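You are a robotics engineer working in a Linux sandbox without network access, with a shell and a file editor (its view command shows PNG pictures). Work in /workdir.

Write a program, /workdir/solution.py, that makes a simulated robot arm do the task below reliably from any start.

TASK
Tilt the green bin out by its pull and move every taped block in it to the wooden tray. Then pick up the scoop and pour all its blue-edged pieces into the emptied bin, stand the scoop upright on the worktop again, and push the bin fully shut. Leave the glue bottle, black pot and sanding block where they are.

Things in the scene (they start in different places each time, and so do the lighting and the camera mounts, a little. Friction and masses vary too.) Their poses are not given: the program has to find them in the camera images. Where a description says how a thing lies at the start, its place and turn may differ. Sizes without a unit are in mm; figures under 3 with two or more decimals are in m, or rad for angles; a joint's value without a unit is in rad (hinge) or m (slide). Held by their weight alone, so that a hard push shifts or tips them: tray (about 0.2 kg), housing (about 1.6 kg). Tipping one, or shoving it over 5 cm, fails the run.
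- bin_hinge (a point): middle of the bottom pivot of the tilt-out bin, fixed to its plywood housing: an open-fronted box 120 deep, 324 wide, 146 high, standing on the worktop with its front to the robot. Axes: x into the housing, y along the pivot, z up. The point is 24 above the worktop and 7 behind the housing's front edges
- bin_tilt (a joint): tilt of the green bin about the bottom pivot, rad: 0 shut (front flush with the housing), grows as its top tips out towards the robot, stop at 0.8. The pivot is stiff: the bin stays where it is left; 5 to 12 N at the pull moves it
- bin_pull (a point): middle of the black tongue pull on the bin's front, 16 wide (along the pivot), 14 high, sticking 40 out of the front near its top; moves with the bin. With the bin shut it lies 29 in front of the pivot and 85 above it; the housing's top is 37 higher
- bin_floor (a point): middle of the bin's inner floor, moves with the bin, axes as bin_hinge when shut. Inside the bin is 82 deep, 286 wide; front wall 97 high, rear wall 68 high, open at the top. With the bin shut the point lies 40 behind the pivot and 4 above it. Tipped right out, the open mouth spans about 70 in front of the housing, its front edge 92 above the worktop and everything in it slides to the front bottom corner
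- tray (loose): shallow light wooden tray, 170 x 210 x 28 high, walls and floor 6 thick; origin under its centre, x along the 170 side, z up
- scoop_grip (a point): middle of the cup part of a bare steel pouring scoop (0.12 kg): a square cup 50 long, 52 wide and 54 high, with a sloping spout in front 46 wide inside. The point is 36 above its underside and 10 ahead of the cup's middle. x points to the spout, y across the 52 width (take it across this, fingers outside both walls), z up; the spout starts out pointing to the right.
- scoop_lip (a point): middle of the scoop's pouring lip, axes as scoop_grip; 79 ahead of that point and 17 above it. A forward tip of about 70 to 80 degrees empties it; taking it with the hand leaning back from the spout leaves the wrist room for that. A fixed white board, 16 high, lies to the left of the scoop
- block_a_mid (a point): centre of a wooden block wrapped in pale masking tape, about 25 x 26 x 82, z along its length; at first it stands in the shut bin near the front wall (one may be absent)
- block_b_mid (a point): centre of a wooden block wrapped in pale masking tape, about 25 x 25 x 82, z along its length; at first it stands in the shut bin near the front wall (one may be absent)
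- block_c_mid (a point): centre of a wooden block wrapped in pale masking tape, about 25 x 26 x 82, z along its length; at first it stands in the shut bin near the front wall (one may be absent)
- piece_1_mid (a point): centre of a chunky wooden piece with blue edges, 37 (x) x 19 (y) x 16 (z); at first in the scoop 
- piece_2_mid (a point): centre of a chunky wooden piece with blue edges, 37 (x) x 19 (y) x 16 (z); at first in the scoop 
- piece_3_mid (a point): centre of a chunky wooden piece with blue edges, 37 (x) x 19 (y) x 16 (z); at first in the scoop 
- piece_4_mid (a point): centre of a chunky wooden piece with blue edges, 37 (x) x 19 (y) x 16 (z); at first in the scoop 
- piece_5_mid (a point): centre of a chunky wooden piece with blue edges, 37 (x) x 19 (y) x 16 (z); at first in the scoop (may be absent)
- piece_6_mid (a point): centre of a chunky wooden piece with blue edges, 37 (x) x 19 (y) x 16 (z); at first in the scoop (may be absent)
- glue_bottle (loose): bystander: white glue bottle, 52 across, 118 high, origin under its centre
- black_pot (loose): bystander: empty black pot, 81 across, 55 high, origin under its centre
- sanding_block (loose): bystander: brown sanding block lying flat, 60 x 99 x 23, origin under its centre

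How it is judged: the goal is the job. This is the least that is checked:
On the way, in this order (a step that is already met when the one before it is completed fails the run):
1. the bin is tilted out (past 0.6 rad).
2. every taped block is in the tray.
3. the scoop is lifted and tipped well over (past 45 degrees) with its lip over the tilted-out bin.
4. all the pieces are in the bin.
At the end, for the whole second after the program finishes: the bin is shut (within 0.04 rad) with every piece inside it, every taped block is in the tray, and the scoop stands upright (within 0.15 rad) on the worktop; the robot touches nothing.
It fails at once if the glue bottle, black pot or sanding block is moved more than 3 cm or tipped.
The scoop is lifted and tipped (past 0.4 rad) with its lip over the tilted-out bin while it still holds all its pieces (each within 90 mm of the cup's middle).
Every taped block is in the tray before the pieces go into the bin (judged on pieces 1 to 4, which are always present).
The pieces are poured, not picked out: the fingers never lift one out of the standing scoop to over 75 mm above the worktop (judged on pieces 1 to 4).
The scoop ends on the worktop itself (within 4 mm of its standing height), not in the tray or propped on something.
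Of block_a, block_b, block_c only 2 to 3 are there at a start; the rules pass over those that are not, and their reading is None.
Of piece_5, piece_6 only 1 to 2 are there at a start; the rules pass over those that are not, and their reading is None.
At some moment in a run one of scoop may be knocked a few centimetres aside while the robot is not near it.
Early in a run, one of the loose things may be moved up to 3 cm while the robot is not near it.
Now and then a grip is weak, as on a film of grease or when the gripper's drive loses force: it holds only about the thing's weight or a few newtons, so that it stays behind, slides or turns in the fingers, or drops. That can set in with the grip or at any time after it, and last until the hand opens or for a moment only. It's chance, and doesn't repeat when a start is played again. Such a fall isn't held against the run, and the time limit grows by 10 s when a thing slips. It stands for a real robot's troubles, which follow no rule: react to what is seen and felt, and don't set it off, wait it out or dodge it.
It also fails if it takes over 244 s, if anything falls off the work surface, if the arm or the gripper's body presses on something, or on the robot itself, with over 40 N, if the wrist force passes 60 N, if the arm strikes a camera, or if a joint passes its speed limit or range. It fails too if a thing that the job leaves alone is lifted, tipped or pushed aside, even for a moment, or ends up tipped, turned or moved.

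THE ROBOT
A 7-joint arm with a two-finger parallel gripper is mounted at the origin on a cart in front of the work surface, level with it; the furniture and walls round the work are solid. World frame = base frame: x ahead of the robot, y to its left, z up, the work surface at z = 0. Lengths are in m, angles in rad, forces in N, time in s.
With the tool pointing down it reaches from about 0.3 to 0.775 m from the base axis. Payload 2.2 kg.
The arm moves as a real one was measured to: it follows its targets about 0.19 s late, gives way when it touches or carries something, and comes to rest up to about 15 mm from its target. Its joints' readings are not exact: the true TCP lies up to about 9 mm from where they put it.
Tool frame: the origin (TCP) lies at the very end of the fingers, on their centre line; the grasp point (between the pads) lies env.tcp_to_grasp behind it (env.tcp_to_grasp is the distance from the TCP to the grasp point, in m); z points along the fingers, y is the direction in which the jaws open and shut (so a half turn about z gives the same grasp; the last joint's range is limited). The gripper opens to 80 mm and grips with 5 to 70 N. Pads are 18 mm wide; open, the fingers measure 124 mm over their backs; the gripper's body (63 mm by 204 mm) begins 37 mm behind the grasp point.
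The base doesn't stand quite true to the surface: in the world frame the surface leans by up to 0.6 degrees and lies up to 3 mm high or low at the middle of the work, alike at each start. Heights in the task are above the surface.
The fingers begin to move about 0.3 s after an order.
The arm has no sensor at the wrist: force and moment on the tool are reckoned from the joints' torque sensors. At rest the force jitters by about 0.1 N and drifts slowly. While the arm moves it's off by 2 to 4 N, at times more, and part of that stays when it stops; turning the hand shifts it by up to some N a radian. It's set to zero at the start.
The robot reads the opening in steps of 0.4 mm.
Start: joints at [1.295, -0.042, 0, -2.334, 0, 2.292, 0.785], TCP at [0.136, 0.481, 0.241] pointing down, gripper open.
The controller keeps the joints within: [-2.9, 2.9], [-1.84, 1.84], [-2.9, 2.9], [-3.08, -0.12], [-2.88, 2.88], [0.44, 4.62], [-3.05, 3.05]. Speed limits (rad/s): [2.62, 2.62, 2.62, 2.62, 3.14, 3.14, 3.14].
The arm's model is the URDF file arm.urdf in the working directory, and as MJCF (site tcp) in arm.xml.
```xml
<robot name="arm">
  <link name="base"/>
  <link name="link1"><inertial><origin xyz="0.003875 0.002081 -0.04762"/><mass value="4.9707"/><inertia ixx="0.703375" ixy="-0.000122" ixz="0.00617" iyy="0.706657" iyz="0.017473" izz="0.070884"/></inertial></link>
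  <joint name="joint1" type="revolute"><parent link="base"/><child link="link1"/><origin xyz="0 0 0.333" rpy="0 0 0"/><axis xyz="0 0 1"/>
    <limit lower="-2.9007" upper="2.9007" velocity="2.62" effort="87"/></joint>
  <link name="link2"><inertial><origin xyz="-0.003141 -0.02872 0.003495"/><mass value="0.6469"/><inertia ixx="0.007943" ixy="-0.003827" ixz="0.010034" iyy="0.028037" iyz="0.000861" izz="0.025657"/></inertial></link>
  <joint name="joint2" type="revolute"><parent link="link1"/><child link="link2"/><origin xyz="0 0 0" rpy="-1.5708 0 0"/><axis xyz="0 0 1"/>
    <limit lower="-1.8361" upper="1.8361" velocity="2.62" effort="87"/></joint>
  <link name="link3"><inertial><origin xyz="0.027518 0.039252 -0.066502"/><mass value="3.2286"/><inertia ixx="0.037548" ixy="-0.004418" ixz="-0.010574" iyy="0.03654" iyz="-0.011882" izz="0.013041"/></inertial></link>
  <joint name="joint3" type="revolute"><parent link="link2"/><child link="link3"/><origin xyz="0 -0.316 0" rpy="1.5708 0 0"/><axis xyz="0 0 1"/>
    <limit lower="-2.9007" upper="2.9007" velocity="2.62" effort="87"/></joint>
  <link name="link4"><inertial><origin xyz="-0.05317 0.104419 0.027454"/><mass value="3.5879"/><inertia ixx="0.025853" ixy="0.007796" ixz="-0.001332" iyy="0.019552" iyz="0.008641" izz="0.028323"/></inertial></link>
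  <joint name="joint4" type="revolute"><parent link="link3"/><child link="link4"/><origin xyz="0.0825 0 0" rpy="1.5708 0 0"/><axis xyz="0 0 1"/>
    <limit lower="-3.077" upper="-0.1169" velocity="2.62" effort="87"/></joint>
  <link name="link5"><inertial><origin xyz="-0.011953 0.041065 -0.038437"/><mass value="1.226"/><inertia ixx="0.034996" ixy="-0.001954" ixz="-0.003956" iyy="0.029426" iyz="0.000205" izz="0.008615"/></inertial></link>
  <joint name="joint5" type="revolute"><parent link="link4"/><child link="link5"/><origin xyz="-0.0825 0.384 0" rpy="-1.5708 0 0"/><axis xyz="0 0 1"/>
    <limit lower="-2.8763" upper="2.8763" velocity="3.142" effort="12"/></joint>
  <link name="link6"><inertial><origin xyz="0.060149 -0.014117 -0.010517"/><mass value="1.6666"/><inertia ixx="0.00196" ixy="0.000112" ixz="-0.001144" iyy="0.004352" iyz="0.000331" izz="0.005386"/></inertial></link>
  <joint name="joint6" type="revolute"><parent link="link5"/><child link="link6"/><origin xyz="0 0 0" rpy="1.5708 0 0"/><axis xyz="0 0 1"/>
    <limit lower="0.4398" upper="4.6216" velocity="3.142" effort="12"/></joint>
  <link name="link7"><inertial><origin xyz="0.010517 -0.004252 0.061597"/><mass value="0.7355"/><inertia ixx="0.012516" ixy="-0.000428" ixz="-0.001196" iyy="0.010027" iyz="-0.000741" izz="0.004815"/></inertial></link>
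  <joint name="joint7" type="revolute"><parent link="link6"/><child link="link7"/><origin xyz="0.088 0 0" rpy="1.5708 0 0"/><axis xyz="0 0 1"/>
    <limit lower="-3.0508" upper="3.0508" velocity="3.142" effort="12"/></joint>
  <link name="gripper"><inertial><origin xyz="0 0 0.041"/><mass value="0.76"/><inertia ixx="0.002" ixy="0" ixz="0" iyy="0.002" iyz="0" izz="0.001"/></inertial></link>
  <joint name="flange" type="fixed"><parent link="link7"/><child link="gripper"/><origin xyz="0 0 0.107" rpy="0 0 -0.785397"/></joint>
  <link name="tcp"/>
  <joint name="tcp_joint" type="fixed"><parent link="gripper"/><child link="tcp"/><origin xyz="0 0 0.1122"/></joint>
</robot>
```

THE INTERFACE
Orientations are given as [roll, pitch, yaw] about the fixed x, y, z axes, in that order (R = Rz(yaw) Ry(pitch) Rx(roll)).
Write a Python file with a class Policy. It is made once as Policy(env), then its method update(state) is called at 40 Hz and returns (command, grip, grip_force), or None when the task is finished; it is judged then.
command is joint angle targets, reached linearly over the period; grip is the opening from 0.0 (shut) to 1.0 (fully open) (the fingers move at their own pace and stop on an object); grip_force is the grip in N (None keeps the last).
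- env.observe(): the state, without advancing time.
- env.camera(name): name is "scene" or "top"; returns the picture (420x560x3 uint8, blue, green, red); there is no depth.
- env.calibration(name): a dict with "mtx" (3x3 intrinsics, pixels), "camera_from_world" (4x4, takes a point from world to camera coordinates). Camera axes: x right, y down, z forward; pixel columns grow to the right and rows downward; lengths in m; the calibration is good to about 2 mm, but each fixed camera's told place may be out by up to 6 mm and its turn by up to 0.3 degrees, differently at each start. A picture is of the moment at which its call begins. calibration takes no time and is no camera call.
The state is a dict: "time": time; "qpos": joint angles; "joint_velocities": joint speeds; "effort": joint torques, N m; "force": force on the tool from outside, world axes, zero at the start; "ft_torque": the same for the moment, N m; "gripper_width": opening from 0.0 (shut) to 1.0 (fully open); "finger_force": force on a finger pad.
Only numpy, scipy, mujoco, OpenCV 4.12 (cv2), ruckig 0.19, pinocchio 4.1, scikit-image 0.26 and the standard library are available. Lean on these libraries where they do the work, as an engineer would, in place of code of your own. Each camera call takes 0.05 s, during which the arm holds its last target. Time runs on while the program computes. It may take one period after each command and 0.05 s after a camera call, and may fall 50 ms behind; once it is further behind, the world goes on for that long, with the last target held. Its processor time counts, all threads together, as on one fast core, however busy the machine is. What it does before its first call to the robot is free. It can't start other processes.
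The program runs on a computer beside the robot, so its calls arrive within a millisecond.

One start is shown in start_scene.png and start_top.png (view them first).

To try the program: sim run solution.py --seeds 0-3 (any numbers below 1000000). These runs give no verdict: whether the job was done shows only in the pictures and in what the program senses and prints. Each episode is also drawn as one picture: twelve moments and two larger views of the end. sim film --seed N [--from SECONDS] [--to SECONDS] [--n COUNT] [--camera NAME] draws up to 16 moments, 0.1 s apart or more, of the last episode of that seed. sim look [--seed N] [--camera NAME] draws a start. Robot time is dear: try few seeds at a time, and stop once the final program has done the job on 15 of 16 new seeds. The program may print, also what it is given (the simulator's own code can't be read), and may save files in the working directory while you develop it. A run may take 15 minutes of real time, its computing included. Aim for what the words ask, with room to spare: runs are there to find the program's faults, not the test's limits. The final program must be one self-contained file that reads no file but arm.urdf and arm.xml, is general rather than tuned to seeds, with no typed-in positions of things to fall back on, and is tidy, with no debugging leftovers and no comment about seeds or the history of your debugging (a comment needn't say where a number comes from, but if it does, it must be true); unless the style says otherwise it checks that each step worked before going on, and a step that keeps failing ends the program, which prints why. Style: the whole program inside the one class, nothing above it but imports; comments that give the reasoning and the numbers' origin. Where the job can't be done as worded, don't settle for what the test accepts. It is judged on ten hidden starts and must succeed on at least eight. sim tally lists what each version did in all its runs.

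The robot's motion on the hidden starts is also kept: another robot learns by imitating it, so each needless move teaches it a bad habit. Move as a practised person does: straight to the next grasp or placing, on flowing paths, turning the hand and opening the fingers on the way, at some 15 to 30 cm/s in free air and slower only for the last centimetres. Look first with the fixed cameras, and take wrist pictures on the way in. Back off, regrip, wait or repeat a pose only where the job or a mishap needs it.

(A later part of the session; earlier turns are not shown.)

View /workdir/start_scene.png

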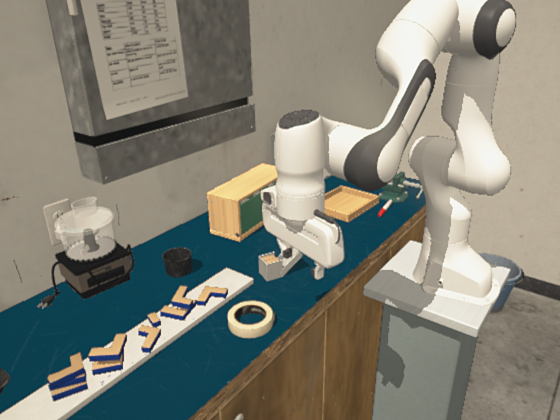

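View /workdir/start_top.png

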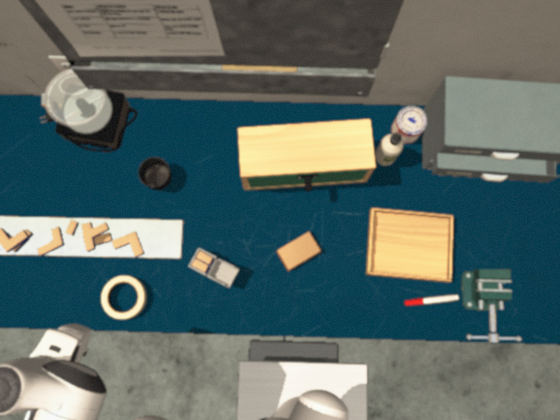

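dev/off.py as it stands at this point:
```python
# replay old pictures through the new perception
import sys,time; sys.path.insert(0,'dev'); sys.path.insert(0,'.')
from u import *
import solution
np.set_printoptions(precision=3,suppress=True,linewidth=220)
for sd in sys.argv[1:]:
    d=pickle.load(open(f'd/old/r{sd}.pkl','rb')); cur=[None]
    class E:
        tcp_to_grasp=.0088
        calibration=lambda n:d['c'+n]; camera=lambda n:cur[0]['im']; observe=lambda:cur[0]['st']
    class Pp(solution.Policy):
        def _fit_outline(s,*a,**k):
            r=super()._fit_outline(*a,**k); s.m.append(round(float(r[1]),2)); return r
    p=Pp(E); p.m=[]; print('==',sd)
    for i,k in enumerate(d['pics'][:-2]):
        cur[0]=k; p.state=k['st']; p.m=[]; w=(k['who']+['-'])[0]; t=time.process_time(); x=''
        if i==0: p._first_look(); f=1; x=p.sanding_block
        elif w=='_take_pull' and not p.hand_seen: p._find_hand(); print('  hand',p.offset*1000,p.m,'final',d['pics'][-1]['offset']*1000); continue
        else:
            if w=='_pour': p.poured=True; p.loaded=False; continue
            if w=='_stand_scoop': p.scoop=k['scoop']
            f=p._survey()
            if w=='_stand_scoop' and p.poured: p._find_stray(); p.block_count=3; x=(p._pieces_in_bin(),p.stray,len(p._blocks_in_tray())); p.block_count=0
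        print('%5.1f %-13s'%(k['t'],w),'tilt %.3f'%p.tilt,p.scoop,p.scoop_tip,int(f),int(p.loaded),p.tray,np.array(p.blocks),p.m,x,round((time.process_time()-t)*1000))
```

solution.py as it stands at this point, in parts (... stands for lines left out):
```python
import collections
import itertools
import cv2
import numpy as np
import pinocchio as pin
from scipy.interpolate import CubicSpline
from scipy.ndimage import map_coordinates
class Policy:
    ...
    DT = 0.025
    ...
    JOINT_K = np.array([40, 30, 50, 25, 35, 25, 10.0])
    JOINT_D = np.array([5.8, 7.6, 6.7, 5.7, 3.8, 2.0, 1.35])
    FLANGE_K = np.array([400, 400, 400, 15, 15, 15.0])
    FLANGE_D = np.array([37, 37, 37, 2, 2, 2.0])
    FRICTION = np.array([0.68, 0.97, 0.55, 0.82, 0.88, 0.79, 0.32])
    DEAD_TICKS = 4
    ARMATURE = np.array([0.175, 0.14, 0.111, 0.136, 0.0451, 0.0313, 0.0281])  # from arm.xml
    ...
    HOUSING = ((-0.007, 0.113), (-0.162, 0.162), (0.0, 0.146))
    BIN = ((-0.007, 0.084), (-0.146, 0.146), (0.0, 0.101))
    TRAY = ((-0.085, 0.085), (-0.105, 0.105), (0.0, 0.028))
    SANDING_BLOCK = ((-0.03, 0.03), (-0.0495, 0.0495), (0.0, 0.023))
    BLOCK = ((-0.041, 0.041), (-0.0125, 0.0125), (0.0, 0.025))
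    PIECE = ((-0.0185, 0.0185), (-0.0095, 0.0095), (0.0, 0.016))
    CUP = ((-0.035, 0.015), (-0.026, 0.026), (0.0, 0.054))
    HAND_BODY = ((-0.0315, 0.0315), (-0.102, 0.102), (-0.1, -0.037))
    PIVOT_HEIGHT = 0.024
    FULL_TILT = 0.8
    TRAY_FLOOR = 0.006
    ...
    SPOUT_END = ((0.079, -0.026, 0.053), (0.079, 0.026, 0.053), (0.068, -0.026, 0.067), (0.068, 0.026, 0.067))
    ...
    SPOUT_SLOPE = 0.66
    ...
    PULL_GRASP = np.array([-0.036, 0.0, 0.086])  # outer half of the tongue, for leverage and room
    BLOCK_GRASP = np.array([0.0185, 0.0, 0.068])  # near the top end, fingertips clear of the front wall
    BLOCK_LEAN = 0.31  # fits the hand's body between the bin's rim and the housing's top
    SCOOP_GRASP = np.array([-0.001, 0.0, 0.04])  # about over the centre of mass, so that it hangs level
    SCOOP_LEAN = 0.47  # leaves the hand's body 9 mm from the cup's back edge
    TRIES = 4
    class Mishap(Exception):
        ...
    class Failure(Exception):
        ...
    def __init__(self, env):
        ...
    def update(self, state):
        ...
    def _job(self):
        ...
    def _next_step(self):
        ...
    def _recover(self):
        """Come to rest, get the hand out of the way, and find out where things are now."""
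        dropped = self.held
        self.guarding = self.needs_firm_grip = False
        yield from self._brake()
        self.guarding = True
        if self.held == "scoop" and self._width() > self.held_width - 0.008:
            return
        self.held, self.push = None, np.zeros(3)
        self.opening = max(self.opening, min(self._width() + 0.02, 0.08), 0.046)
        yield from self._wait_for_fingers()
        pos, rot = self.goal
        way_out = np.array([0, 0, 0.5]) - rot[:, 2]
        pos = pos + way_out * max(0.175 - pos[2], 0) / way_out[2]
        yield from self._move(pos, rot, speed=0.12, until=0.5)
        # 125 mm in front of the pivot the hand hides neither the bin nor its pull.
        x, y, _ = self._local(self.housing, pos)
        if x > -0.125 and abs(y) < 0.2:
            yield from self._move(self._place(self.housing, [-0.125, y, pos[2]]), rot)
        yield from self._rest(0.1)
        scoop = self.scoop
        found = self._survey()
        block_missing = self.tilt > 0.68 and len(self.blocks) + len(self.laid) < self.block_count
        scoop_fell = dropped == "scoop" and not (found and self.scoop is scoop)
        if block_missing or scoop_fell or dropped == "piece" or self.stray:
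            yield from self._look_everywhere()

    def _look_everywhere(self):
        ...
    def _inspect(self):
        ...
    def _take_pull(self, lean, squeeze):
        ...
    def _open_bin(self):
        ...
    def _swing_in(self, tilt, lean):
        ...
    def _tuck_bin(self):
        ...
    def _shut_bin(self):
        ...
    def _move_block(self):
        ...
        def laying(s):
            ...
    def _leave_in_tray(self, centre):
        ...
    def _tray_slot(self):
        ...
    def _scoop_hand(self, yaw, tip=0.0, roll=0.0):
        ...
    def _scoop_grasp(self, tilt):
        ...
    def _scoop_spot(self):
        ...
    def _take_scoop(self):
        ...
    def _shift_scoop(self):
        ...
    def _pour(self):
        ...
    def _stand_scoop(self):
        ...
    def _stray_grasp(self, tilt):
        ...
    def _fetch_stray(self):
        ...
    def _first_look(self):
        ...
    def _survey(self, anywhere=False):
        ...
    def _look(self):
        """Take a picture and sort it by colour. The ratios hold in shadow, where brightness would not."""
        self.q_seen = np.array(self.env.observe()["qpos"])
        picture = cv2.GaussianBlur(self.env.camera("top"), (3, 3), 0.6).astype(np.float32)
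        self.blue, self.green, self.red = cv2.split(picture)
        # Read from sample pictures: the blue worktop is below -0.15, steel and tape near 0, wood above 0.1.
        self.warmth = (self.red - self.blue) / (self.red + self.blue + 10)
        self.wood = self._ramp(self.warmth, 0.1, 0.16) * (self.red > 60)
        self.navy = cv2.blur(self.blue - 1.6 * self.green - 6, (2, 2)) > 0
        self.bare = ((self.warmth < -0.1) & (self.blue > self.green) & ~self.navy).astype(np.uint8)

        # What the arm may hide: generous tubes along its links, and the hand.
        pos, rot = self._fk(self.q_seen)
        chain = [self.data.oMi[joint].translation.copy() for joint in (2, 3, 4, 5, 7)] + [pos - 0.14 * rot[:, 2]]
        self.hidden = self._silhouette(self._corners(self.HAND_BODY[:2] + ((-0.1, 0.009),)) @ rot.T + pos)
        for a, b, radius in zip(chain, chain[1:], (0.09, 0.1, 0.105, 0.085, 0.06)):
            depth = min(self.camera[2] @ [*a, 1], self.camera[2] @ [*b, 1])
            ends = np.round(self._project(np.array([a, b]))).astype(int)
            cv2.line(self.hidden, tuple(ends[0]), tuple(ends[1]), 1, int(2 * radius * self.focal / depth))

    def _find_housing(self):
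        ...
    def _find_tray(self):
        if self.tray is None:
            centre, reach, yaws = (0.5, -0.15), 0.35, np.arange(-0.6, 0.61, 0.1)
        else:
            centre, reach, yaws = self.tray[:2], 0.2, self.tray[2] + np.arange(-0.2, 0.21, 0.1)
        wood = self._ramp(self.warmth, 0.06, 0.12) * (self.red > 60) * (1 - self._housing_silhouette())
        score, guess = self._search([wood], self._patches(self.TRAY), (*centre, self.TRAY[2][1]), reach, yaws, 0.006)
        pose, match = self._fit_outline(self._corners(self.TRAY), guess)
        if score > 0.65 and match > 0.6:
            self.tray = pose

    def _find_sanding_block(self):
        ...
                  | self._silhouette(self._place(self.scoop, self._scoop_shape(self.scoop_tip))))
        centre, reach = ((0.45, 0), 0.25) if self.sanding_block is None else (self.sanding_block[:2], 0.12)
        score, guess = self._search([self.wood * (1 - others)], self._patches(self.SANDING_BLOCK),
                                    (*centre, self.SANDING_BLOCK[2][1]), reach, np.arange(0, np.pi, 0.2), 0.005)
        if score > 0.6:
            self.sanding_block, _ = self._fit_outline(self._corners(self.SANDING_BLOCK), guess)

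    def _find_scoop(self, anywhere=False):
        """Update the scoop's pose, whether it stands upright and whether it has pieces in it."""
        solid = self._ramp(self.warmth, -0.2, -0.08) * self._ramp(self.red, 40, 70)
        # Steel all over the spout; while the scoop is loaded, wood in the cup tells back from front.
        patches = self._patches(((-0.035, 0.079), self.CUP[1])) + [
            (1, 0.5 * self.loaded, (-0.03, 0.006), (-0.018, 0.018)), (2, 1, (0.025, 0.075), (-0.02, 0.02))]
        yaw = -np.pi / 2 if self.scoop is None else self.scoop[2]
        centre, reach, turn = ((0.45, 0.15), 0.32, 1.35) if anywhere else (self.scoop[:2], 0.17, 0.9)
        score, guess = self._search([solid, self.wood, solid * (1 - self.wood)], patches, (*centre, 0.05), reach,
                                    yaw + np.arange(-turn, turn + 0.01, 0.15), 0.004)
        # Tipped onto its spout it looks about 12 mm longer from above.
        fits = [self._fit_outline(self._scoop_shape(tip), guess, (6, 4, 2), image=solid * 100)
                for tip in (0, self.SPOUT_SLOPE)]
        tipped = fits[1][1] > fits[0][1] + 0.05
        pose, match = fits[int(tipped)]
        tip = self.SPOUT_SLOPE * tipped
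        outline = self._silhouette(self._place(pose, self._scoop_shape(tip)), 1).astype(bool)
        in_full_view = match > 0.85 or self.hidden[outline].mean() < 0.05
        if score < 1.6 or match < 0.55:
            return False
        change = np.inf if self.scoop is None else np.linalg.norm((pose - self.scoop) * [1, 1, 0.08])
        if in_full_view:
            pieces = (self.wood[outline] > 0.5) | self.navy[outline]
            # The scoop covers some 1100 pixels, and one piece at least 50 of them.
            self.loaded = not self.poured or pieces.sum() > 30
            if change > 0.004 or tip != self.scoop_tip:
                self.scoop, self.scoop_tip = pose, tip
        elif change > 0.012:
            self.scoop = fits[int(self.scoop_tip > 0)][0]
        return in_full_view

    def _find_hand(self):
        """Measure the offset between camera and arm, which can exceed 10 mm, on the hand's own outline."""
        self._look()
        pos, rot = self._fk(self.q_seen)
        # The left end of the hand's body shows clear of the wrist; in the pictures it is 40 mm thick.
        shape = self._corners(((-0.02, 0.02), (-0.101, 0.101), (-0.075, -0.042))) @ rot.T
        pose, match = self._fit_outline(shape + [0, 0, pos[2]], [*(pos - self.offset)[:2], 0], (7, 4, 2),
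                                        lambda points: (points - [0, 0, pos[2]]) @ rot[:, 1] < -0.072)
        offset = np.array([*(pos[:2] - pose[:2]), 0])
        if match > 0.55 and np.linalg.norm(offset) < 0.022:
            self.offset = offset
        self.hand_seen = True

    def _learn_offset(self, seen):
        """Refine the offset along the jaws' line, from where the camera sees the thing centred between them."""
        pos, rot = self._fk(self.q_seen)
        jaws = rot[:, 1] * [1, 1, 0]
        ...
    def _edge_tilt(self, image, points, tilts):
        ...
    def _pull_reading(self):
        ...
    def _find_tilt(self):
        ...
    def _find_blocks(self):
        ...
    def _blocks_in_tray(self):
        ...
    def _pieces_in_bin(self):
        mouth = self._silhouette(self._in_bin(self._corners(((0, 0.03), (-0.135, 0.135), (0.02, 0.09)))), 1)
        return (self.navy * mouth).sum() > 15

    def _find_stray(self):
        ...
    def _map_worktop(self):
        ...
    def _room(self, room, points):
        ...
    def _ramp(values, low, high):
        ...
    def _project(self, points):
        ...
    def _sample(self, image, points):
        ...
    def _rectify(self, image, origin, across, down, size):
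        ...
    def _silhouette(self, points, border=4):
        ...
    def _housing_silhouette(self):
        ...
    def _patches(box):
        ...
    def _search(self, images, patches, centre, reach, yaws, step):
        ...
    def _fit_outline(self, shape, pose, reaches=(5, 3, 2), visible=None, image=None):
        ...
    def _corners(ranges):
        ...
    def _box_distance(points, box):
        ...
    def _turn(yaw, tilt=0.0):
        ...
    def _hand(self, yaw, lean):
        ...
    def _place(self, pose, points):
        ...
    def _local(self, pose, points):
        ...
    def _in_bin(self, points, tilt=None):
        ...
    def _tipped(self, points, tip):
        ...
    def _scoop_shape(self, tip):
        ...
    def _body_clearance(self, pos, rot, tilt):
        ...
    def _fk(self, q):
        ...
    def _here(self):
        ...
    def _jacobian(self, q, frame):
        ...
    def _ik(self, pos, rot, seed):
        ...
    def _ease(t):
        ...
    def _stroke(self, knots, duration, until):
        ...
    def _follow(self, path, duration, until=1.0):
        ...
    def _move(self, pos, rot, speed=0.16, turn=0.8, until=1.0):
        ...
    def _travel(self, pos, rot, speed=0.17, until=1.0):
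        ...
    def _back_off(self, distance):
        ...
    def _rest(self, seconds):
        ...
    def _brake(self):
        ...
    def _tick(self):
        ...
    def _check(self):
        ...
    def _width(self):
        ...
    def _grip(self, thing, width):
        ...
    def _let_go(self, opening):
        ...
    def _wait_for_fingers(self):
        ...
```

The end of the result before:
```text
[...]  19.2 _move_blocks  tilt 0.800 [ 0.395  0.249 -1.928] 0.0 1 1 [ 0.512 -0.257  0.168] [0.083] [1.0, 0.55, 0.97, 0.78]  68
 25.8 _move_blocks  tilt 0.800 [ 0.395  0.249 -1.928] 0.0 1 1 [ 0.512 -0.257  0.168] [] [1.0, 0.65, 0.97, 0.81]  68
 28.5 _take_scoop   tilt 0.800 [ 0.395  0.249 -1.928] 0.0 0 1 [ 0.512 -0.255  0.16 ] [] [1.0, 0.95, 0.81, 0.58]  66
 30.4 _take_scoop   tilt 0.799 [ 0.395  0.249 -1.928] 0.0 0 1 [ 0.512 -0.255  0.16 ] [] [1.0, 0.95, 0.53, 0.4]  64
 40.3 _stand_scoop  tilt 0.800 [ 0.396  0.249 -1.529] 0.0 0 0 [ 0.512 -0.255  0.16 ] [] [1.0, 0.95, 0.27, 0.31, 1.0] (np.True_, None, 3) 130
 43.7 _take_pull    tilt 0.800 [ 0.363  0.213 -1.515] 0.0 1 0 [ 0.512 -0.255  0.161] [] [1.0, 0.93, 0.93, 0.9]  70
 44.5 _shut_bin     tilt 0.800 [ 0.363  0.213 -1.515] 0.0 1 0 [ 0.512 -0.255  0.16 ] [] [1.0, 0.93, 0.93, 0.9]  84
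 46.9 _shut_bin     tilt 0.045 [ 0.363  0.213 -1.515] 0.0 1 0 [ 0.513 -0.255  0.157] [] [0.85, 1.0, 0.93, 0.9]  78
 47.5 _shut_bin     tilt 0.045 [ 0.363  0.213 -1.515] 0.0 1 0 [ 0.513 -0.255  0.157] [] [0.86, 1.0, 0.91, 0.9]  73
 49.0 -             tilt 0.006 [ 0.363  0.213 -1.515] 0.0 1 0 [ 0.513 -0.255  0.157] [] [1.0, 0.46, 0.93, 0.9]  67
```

```bash
cd /workdir; cat > dev/ed.py <<'E'
class Ed:
    def __init__(s): s.t=open('/workdir/solution.py').read()
    def rep(s,a,b):
        assert s.t.count(a)==1,(s.t.count(a),a); s.t=s.t.replace(a,b)
    def between(s,a,b,new):
        i=s.t.index(a);j=s.t.index(b,i); s.t=s.t[:i]+new+s.t[j:]
    def save(s): open('/workdir/solution.py','w').write(s.t)
E
python3 - <<'E'
import sys; sys.path.insert(0,'dev')
from ed import Ed
e=Ed()
e.between('    def _find_scoop(','    def _find_hand','''    def _find_scoop(self, anywhere=False):
        """Update the scoop's pose, whether it is upright and whether it is loaded; returns if all of it showed."""
        solid = self._ramp(self.warmth, -0.2, -0.08) * self._ramp(self.red, 40, 70) * (1 - self._housing_silhouette())
        # Steel all over the spout; while the scoop is loaded, wood in the cup tells back from front.
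        patches = self._patches(((-0.035, 0.079), self.CUP[1])) + [
            (1, 0.5 * self.loaded, (-0.03, 0.006), (-0.018, 0.018)), (2, 1, (0.025, 0.075), (-0.02, 0.02))]
        yaw = -np.pi / 2 if self.scoop is None else self.scoop[2]
        centre, reach, turn = ((0.45, 0.15), 0.32, 1.35) if anywhere else (self.scoop[:2], 0.14, 0.9)
        score, guess = self._search([solid, self.wood, solid * (1 - self.wood)], patches, (*centre, 0.05), reach,
                                    yaw + np.arange(-turn, turn + 0.01, 0.15), 0.004)
        if score < 1.6:
            return False
        # Capping the brightness makes the dark rim count as much as the bright pieces inside it.
        near = self._silhouette(self._place(guess, self._scoop_shape(0)), 15) & self.bare
        image = np.minimum(self.red, np.median(self.red[near > 0]) + 70) if near.any() else self.red
        pose, match = self._fit_outline(self._scoop_shape(0), guess, (6, 4, 2), image=image)
        tip = self._scoop_tip_seen(pose, image)
        if tip:
            pose, match = self._fit_outline(self._scoop_shape(tip), pose, (6, 4, 2), image=image)
        inside = self._silhouette(self._place(pose, self._scoop_shape(tip)), 1) > 0
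        in_full_view = tip is not None and match > (0.65 if self.hidden[inside].mean() < 0.05 else 0.85)
        change = np.inf if self.scoop is None else np.linalg.norm((pose - self.scoop) * [1, 1, 0.08])
        if in_full_view:
            # The scoop covers some 1100 pixels, and one piece at least 50 of them.
            self.loaded = not self.poured or ((self.wood > 0.5) | self.navy)[inside].sum() > 30
            self.scoop, self.scoop_tip = pose, tip
        elif match > 0.55 and 0.012 < change < 0.08 and self.loaded:
            self.scoop = pose
        return in_full_view

    def _scoop_tip_seen(self, pose, image):
        """Tipped onto its spout the scoop looks about 12 mm longer from above. None if its ends are not plain."""
        xs = np.arange(-0.052, 0.1, 0.001)
        strip = self._corners((xs, np.linspace(-0.016, 0.016, 5), [0.053])).reshape(-1, 5, 3)
        profile = np.median(self._sample(image, self._place(pose, strip)), axis=1)
        rise = profile[5:] - profile[:-5]
        length = xs[-40:][np.argmin(rise[-40:])] - 0.005 - xs[np.argmax(rise[:35])]
        self.dbg = round(length * 1000)
        if rise[:35].max() < 15 or rise[-40:].min() > -15 or not 0.105 < length < 0.137:
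            return None
        return self.SPOUT_SLOPE * (length > 0.121)

''')
e.rep("inside = self._silhouette(self._place(pose, self._scoop_shape(tip)), 1)","inside = self._silhouette(self._place(pose, self._scoop_shape(tip or 0)), 1)")
e.rep("self.navy = cv2.blur(self.blue - 1.6 * self.green - 6, (2, 2)) > 0","""# The pieces' edges are a pure blue; the worktop's has much green in it.
        self.navy = (self.blue > 1.3 * self.green + 5) & (self.blue - self.green > 2 * (self.green - self.red) + 15)""")
e.rep("(-0.101, 0.101)","(-0.099, 0.099)")
e.rep("((0, 0.03), (-0.135, 0.135), (0.02, 0.09))","((0, 0.02), (-0.135, 0.135), (0.025, 0.09))")
e.rep("(self.navy * mouth).sum() > 15","((np.maximum(self.red, self.blue) > self.green + 5) * mouth).sum() > 40")
e.rep("""        scoop_fell = dropped == "scoop" and not (found and self.scoop is scoop)""","""        scoop_fell = dropped == "scoop" and not (found and np.linalg.norm((self.scoop - scoop)[:2]) < 0.015)""")
e.rep("""        if self.tray is None:
            centre, reach, yaws = (0.5, -0.15), 0.35, np.arange(-0.6, 0.61, 0.1)
        else:
""","""        if self.tray is None:
            centre, reach, yaws = (0.5, -0.15), 0.35, np.arange(-0.6, 0.61, 0.1)
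        elif self._fit_outline(self._corners(self.TRAY), self.tray, (2,))[1] > 0.5:
            return
        else:
""")
e.save()
E
sed -i "s/p.m,x,round/p.m,p.dbg,x,round/; s/,p.tray,np.array/,np.array/; s/'tilt %.3f'%p.tilt,//" dev/off.py; python3 dev/off.py 0 1 2 3 4 5 6 7 8 9 | grep -v -e _open_bin -e _shut_bin | cut -c1-150
```

```text
== 0
  0.0 -             [ 0.476  0.284 -2.037] 0.66 1 1 [] [1.0, 1.0, 0.97, 0.84, 1.0] 124 [ 0.4   -0.038  0.248] 323
 12.6 _move_blocks  [ 0.476  0.284 -2.037] 0.66 1 1 [-0.002] [1.0, 0.59, 0.96, 0.84] 124  93
 19.4 _move_blocks  [ 0.476  0.284 -2.037] 0.66 1 1 [] [1.0, 0.68, 0.96, 0.84] 124  97
 22.4 _take_scoop   [ 0.476  0.284 -2.037] 0.66 0 1 [] [1.0, 1.0, 0.97, 0.65] 122  93
 23.5 _take_scoop   [ 0.464  0.26  -2.075] 0.66 0 1 [] [1.0, 1.0, 0.65] 106  88
 24.2 _take_scoop   [ 0.464  0.26  -2.075] 0.66 0 1 [] [1.0, 1.0, 0.56] 104  83
 33.5 _stand_scoop  [ 0.485  0.263 -1.698] 0.66 0 0 [] [1.0, 1.0, 0.46, 1.0] 117 (np.True_, None, 2) 249
 42.4 -             [ 0.49   0.287 -1.762] 0.66 0 0 [] [1.0, 1.0, 0.73] 97  83
== 1
  0.0 -             [ 0.422  0.178 -1.579] 0.66 1 1 [] [1.0, 1.0, 0.96, 0.94, 1.0] 122 [ 0.394 -0.066  0.437] 221
 12.8 _move_blocks  [ 0.422  0.178 -1.58 ] 0.66 1 1 [0.08] [1.0, 0.62, 0.96, 0.93] 123  77
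 20.0 _move_blocks  [ 0.422  0.178 -1.579] 0.66 1 1 [] [1.0, 0.7, 0.96, 0.93] 123  69
 22.4 _take_scoop   [ 0.422  0.159 -1.637] 0.66 0 1 [] [1.0, 1.0, 0.8] 131  66
 23.6 _take_scoop   [ 0.422  0.159 -1.637] 0.66 0 1 [] [1.0, 1.0, 0.55] 130  64
 24.3 _take_scoop   [ 0.422  0.159 -1.637] 0.66 0 1 [] [1.0, 1.0, 0.5] 131  57
 33.4 _stand_scoop  [ 0.353  0.189 -1.51 ] 0.66 0 0 [] [1.0, 1.0, 1.0] 131 (np.True_, None, 2) 159
 41.2 -             [ 0.353  0.189 -1.51 ] 0.66 0 0 [] [1.0, 1.0] 94  47
== 2
  0.0 -             [ 0.463  0.237 -1.958] 0.66 1 1 [] [1.0, 1.0, 0.96, 0.94, 1.0] 125 [ 0.409 -0.043  2.447] 207
  2.0 _take_scoop   [ 0.456  0.218 -2.004] 0.0 1 1 [] [1.0, 1.0, 0.94] 120  90
  3.9 _take_scoop   [ 0.456  0.218 -2.004] 0.0 0 1 [] [1.0, 1.0, 0.55] 101  62
  5.9 _stand_scoop  [ 0.366  0.238 -1.673] 0.0 0 1 [] [1.0, 1.0, 0.71] 100  52
  hand [-2.38  -2.487  0.   ] [0.88] final [-0.42  -2.622  0.   ]
 18.1 _move_blocks  [ 0.375  0.257 -1.653] 0.66 1 1 [0.    0.081] [1.0, 0.59, 0.96, 0.92] 124  72
 25.4 _move_blocks  [ 0.375  0.257 -1.653] 0.66 1 1 [0.081] [1.0, 0.73, 0.96, 0.93] 124  71
 32.8 _move_blocks  [ 0.375  0.257 -1.652] 0.66 1 1 [] [1.0, 0.77, 0.96, 0.93] 124  73
 35.5 _take_scoop   [ 0.374  0.258 -1.647] 0.66 1 1 [] [1.0, 1.0, 0.97, 0.96] 122  84
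 37.4 _take_scoop   [ 0.373  0.235 -1.693] 0.66 0 1 [] [1.0, 1.0, 0.59] 95  60
 46.8 _stand_scoop  [ 0.363  0.247 -1.683] 0.66 0 0 [] [1.0, 1.0, 1.0] 95 (np.True_, None, 3) 162
 50.2 _take_pull    [ 0.363  0.247 -1.683] 0.66 0 0 [] [1.0, 1.0] 95  52
 55.7 -             [ 0.408  0.242 -1.65 ] 0.66 1 0 [] [1.0, 0.81, 0.96, 0.87] 124  106
== 3
  0.0 -             [ 0.42   0.257 -1.832] 0.66 1 1 [] [0.98, 0.99, 0.99, 0.9, 1.0] 124 [ 0.407 -0.022  2.887] 316
  hand [ 2.125 -1.186  0.   ] [1.0] final [5.804 0.211 0.   ]
 13.1 _move_blocks  [ 0.42   0.257 -1.832] 0.66 1 1 [-0.006] [0.99, 0.62, 0.99, 0.89] 124  88
 19.4 _move_blocks  [ 0.42   0.257 -1.832] 0.66 1 1 [] [0.99, 0.69, 1.0, 0.9] 124  78
 22.3 _take_scoop   [ 0.414  0.236 -1.859] 0.0 1 1 [] [0.99, 0.99, 1.0] 120  73
 24.2 _take_scoop   [ 0.414  0.236 -1.859] 0.0 0 1 [] [0.99, 0.99, 0.51] 117  66
 34.1 _stand_scoop  [ 0.415  0.237 -1.56 ] 0.0 0 0 [] [0.99, 0.99, 0.17, 1.0] 129 (np.True_, None, 2) 162
 37.6 _take_pull    [ 0.372  0.254 -1.651] 0.66 1 0 [] [0.97, 0.99, 0.94, 0.94] 123  77
 43.0 -             [ 0.373  0.254 -1.651] 0.66 1 0 [] [0.33, 0.44, 0.18, 0.94, 0.92] 123  92
== 4
  0.0 -             [ 0.447  0.246 -1.63 ] 0.66 1 1 [] [0.99, 1.0, 0.93, 0.84, 1.0] 123 [0.409 0.001 2.779] 195
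  hand [ 9.22  -1.897  0.   ] [0.88] final [11.369 -3.137  0.   ]
 13.0 _move_blocks  [ 0.447  0.246 -1.632] 0.66 1 1 [0.006 0.087] [1.0, 0.64, 0.93, 0.83] 123  56
 19.8 _move_blocks  [ 0.447  0.247 -1.63 ] 0.66 1 1 [0.087] [1.0, 0.68, 0.92, 0.84] 123  60
 26.8 _move_blocks  [ 0.447  0.246 -1.631] 0.66 1 1 [] [1.0, 0.62, 0.93, 0.83] 123  60
 29.5 _take_scoop   [ 0.447  0.246 -1.631] 0.66 0 1 [] [1.0, 0.68, 0.93, 0.84] 121  55
 31.4 _take_scoop   [ 0.447  0.246 -1.631] 0.66 0 1 [] [1.0, 0.68, 0.16] 128  51
 40.7 _stand_scoop  [ 0.447  0.228 -1.694] 0.66 0 0 [] [1.0, 0.68, 0.17, 1.0] 128 (np.True_, (((-0.0185, 0.0185), (-0.0095, 0.0095), (0.0, 0.016)), ar
 44.2 _take_pull    [ 0.453  0.25  -1.69 ] 0.66 1 0 [] [1.0, 0.68, 0.92, 0.84] 123  72
 49.4 -             [ 0.453  0.25  -1.689] 0.66 1 0 [] [1.0, 0.5, 0.69, 0.92, 0.88] 123  90
== 5
  0.0 -             [ 0.429  0.231 -1.804] 0.66 1 1 [] [1.0, 1.0, 0.95, 0.86, 1.0] 123 [0.392 0.03  0.283] 339
  hand [3.912 1.177 0.   ] [0.84] final [5.434 0.956 0.   ]
 13.1 _move_blocks  [ 0.429  0.231 -1.804] 0.66 1 1 [0.076] [1.0, 0.6, 0.95, 0.87] 123  110
 20.0 _move_blocks  [ 0.458  0.22  -1.398] 0.66 1 1 [] [1.0, 0.74, 0.89, 0.84] 123  113
 22.5 _take_scoop   [ 0.462  0.214 -1.122] 0.66 0 1 [] [1.0, 1.0, 0.93, 0.84] 123  103
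 24.4 _take_scoop   [ 0.462  0.214 -1.122] 0.66 0 1 [] [1.0, 1.0, 0.77] 104  88
 33.6 _stand_scoop  [ 0.471  0.209 -1.683] 0.66 0 0 [] [1.0, 1.0, 0.47, 1.0] 112 (np.True_, None, 2) 278
 37.1 _take_pull    [ 0.475  0.232 -1.654] 0.66 1 0 [] [1.0, 0.94, 0.91, 0.82] 123  113
 42.4 -             [ 0.475  0.232 -1.654] 0.66 1 0 [] [1.0, 0.44, 0.15, 0.91, 0.82] 123  135
== 6
  0.0 -             [ 0.411  0.237 -1.305] 0.66 1 1 [] [1.0, 1.0, 0.89, 0.87, 1.0] 123 [ 0.445 -0.037  0.369] 329
  hand [3.717 0.894 0.   ] [0.88] final [2.805 1.648 0.   ]
 12.9 _move_blocks  [ 0.411  0.261 -1.181] 0.66 1 1 [0.077] [1.0, 0.6, 0.81, 0.83] 122  127
 20.1 _move_blocks  [ 0.411  0.261 -1.181] 0.66 1 1 [] [1.0, 0.72, 0.79, 0.82] 122  117
 22.8 _take_scoop   [ 0.411  0.261 -1.181] 0.66 0 1 [] [1.0, 1.0, 0.79, 0.84] 122  108
 24.6 _take_scoop   [ 0.411  0.261 -1.181] 0.66 0 1 [] [1.0, 1.0, 0.53] 105  95
 34.1 _stand_scoop  [ 0.349  0.273 -1.602] 0.66 0 0 [] [1.0, 1.0, 1.0] 105 (np.True_, None, 2) 252
 37.7 _take_pull    [ 0.349  0.273 -1.602] 0.66 0 0 [] [1.0, 1.0, 0.76, 0.7] 122  111
 43.0 -             [ 0.349  0.296 -1.579] 0.66 1 0 [] [1.0, 0.8, 0.95, 0.84] 123  125
== 7
  0.0 -             [ 0.449  0.211 -2.009] 0.66 1 1 [] [1.0, 0.99, 0.98, 1.0, 1.0] 123 [0.37  0.017 3.037] 235
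  2.0 _take_scoop   [ 0.449  0.211 -2.009] 0.66 1 1 [] [1.0, 0.99, 0.96, 0.97] 123  87
  3.9 _take_scoop   [ 0.449  0.211 -2.009] 0.66 0 1 [] [1.0, 1.0, 0.53] 115  80
  5.9 _stand_scoop  [ 0.361  0.224 -1.637] 0.66 0 1 [] [1.0, 1.0, 0.34] 103  75
  hand [ 2.009 -0.304  0.   ] [0.88] final [ 1.598 -0.493  0.   ]
 18.4 _move_blocks  [ 0.348  0.247 -2.171] 0.66 1 1 [0.076] [1.0, 0.57, 1.0, 0.7] 123  81
 26.1 _move_blocks  [ 0.348  0.247 -2.171] 0.66 1 1 [] [1.0, 0.63, 1.0, 0.7] 123  86
 29.1 _take_scoop   [ 0.338  0.229 -2.166] 0.66 0 1 [] [1.0, 1.0, 0.67] 118  66
 31.0 _take_scoop   [ 0.338  0.229 -2.166] 0.66 0 1 [] [1.0, 1.0, 0.49] 115  74
 40.4 _stand_scoop  [ 0.338  0.227 -1.64 ] 0.66 0 0 [] [1.0, 0.99, 0.13, 1.0] 129 (np.True_, None, 2) 178
 43.9 _take_pull    [ 0.338  0.227 -1.64 ] 0.66 0 0 [] [1.0, 1.0] 129  37
 49.1 -             [ 0.339  0.233 -1.574] 0.66 1 0 [] [1.0, 0.82, 0.84, 1.0] 128  54
== 8
  0.0 -             [ 0.413  0.258 -1.951] 0.66 1 1 [] [1.0, 1.0, 1.0, 0.85, 1.0] 124 [ 0.395 -0.044  2.94 ] 163
  1.8 _take_scoop   [ 0.413  0.258 -1.951] 0.66 0 1 [] [1.0, 1.0, 1.0, 0.78] 124  53
  3.6 _take_scoop   [ 0.413  0.258 -1.951] 0.66 0 1 [] [1.0, 1.0, 0.44] 96  52
  5.7 _stand_scoop  [ 0.306  0.26  -1.506] 0.66 0 1 [] [1.0, 1.0, 0.66] 111  51
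  hand [3.623 2.131 0.   ] [0.92] final [5.112 1.422 0.   ]
 18.3 _move_blocks  [ 0.311  0.279 -1.518] 0.66 1 1 [-0.087  0.076] [1.0, 0.55, 1.0, 0.86] 123  63
 25.2 _move_blocks  [ 0.32   0.297 -1.257] 0.66 1 1 [0.076] [1.0, 0.7, 0.94, 0.94] 125  65
== 9
  0.0 -             [ 0.402  0.268 -1.897] 0.66 1 1 [] [1.0, 1.0, 0.97, 0.83, 1.0] 124 [ 0.429 -0.013  0.125] 200
  hand [-4.952 -6.538  0.   ] [1.0] final [-2.407 -3.524  0.   ]
 13.0 _move_blocks  [ 0.402  0.268 -1.897] 0.66 1 1 [0.001 0.083] [1.0, 0.51, 0.99, 0.83] 124  86
 19.2 _move_blocks  [ 0.402  0.268 -1.897] 0.66 1 1 [0.083] [1.0, 0.57, 0.97, 0.79] 123  85
 25.8 _move_blocks  [ 0.402  0.268 -1.896] 0.66 1 1 [] [1.0, 0.66, 0.99, 0.84] 124  88
 28.5 _take_scoop   [ 0.402  0.268 -1.896] 0.66 0 1 [] [1.0, 0.95, 0.83, 0.66] 121  77
 30.4 _take_scoop   [ 0.402  0.268 -1.896] 0.66 0 1 [] [1.0, 0.95, 0.53] 100  69
 40.3 _stand_scoop  [ 0.396  0.249 -1.529] 0.66 0 0 [] [1.0, 0.95, 0.17, 1.0] 128 (np.True_, None, 3) 144
 43.7 _take_pull    [ 0.361  0.231 -1.464] 0.66 1 0 [] [1.0, 0.94, 0.95, 0.9] 122  82
 49.0 -             [ 0.361  0.231 -1.465] 0.66 1 0 [] [1.0, 0.47, 0.46, 0.95, 0.89] 123  94
```

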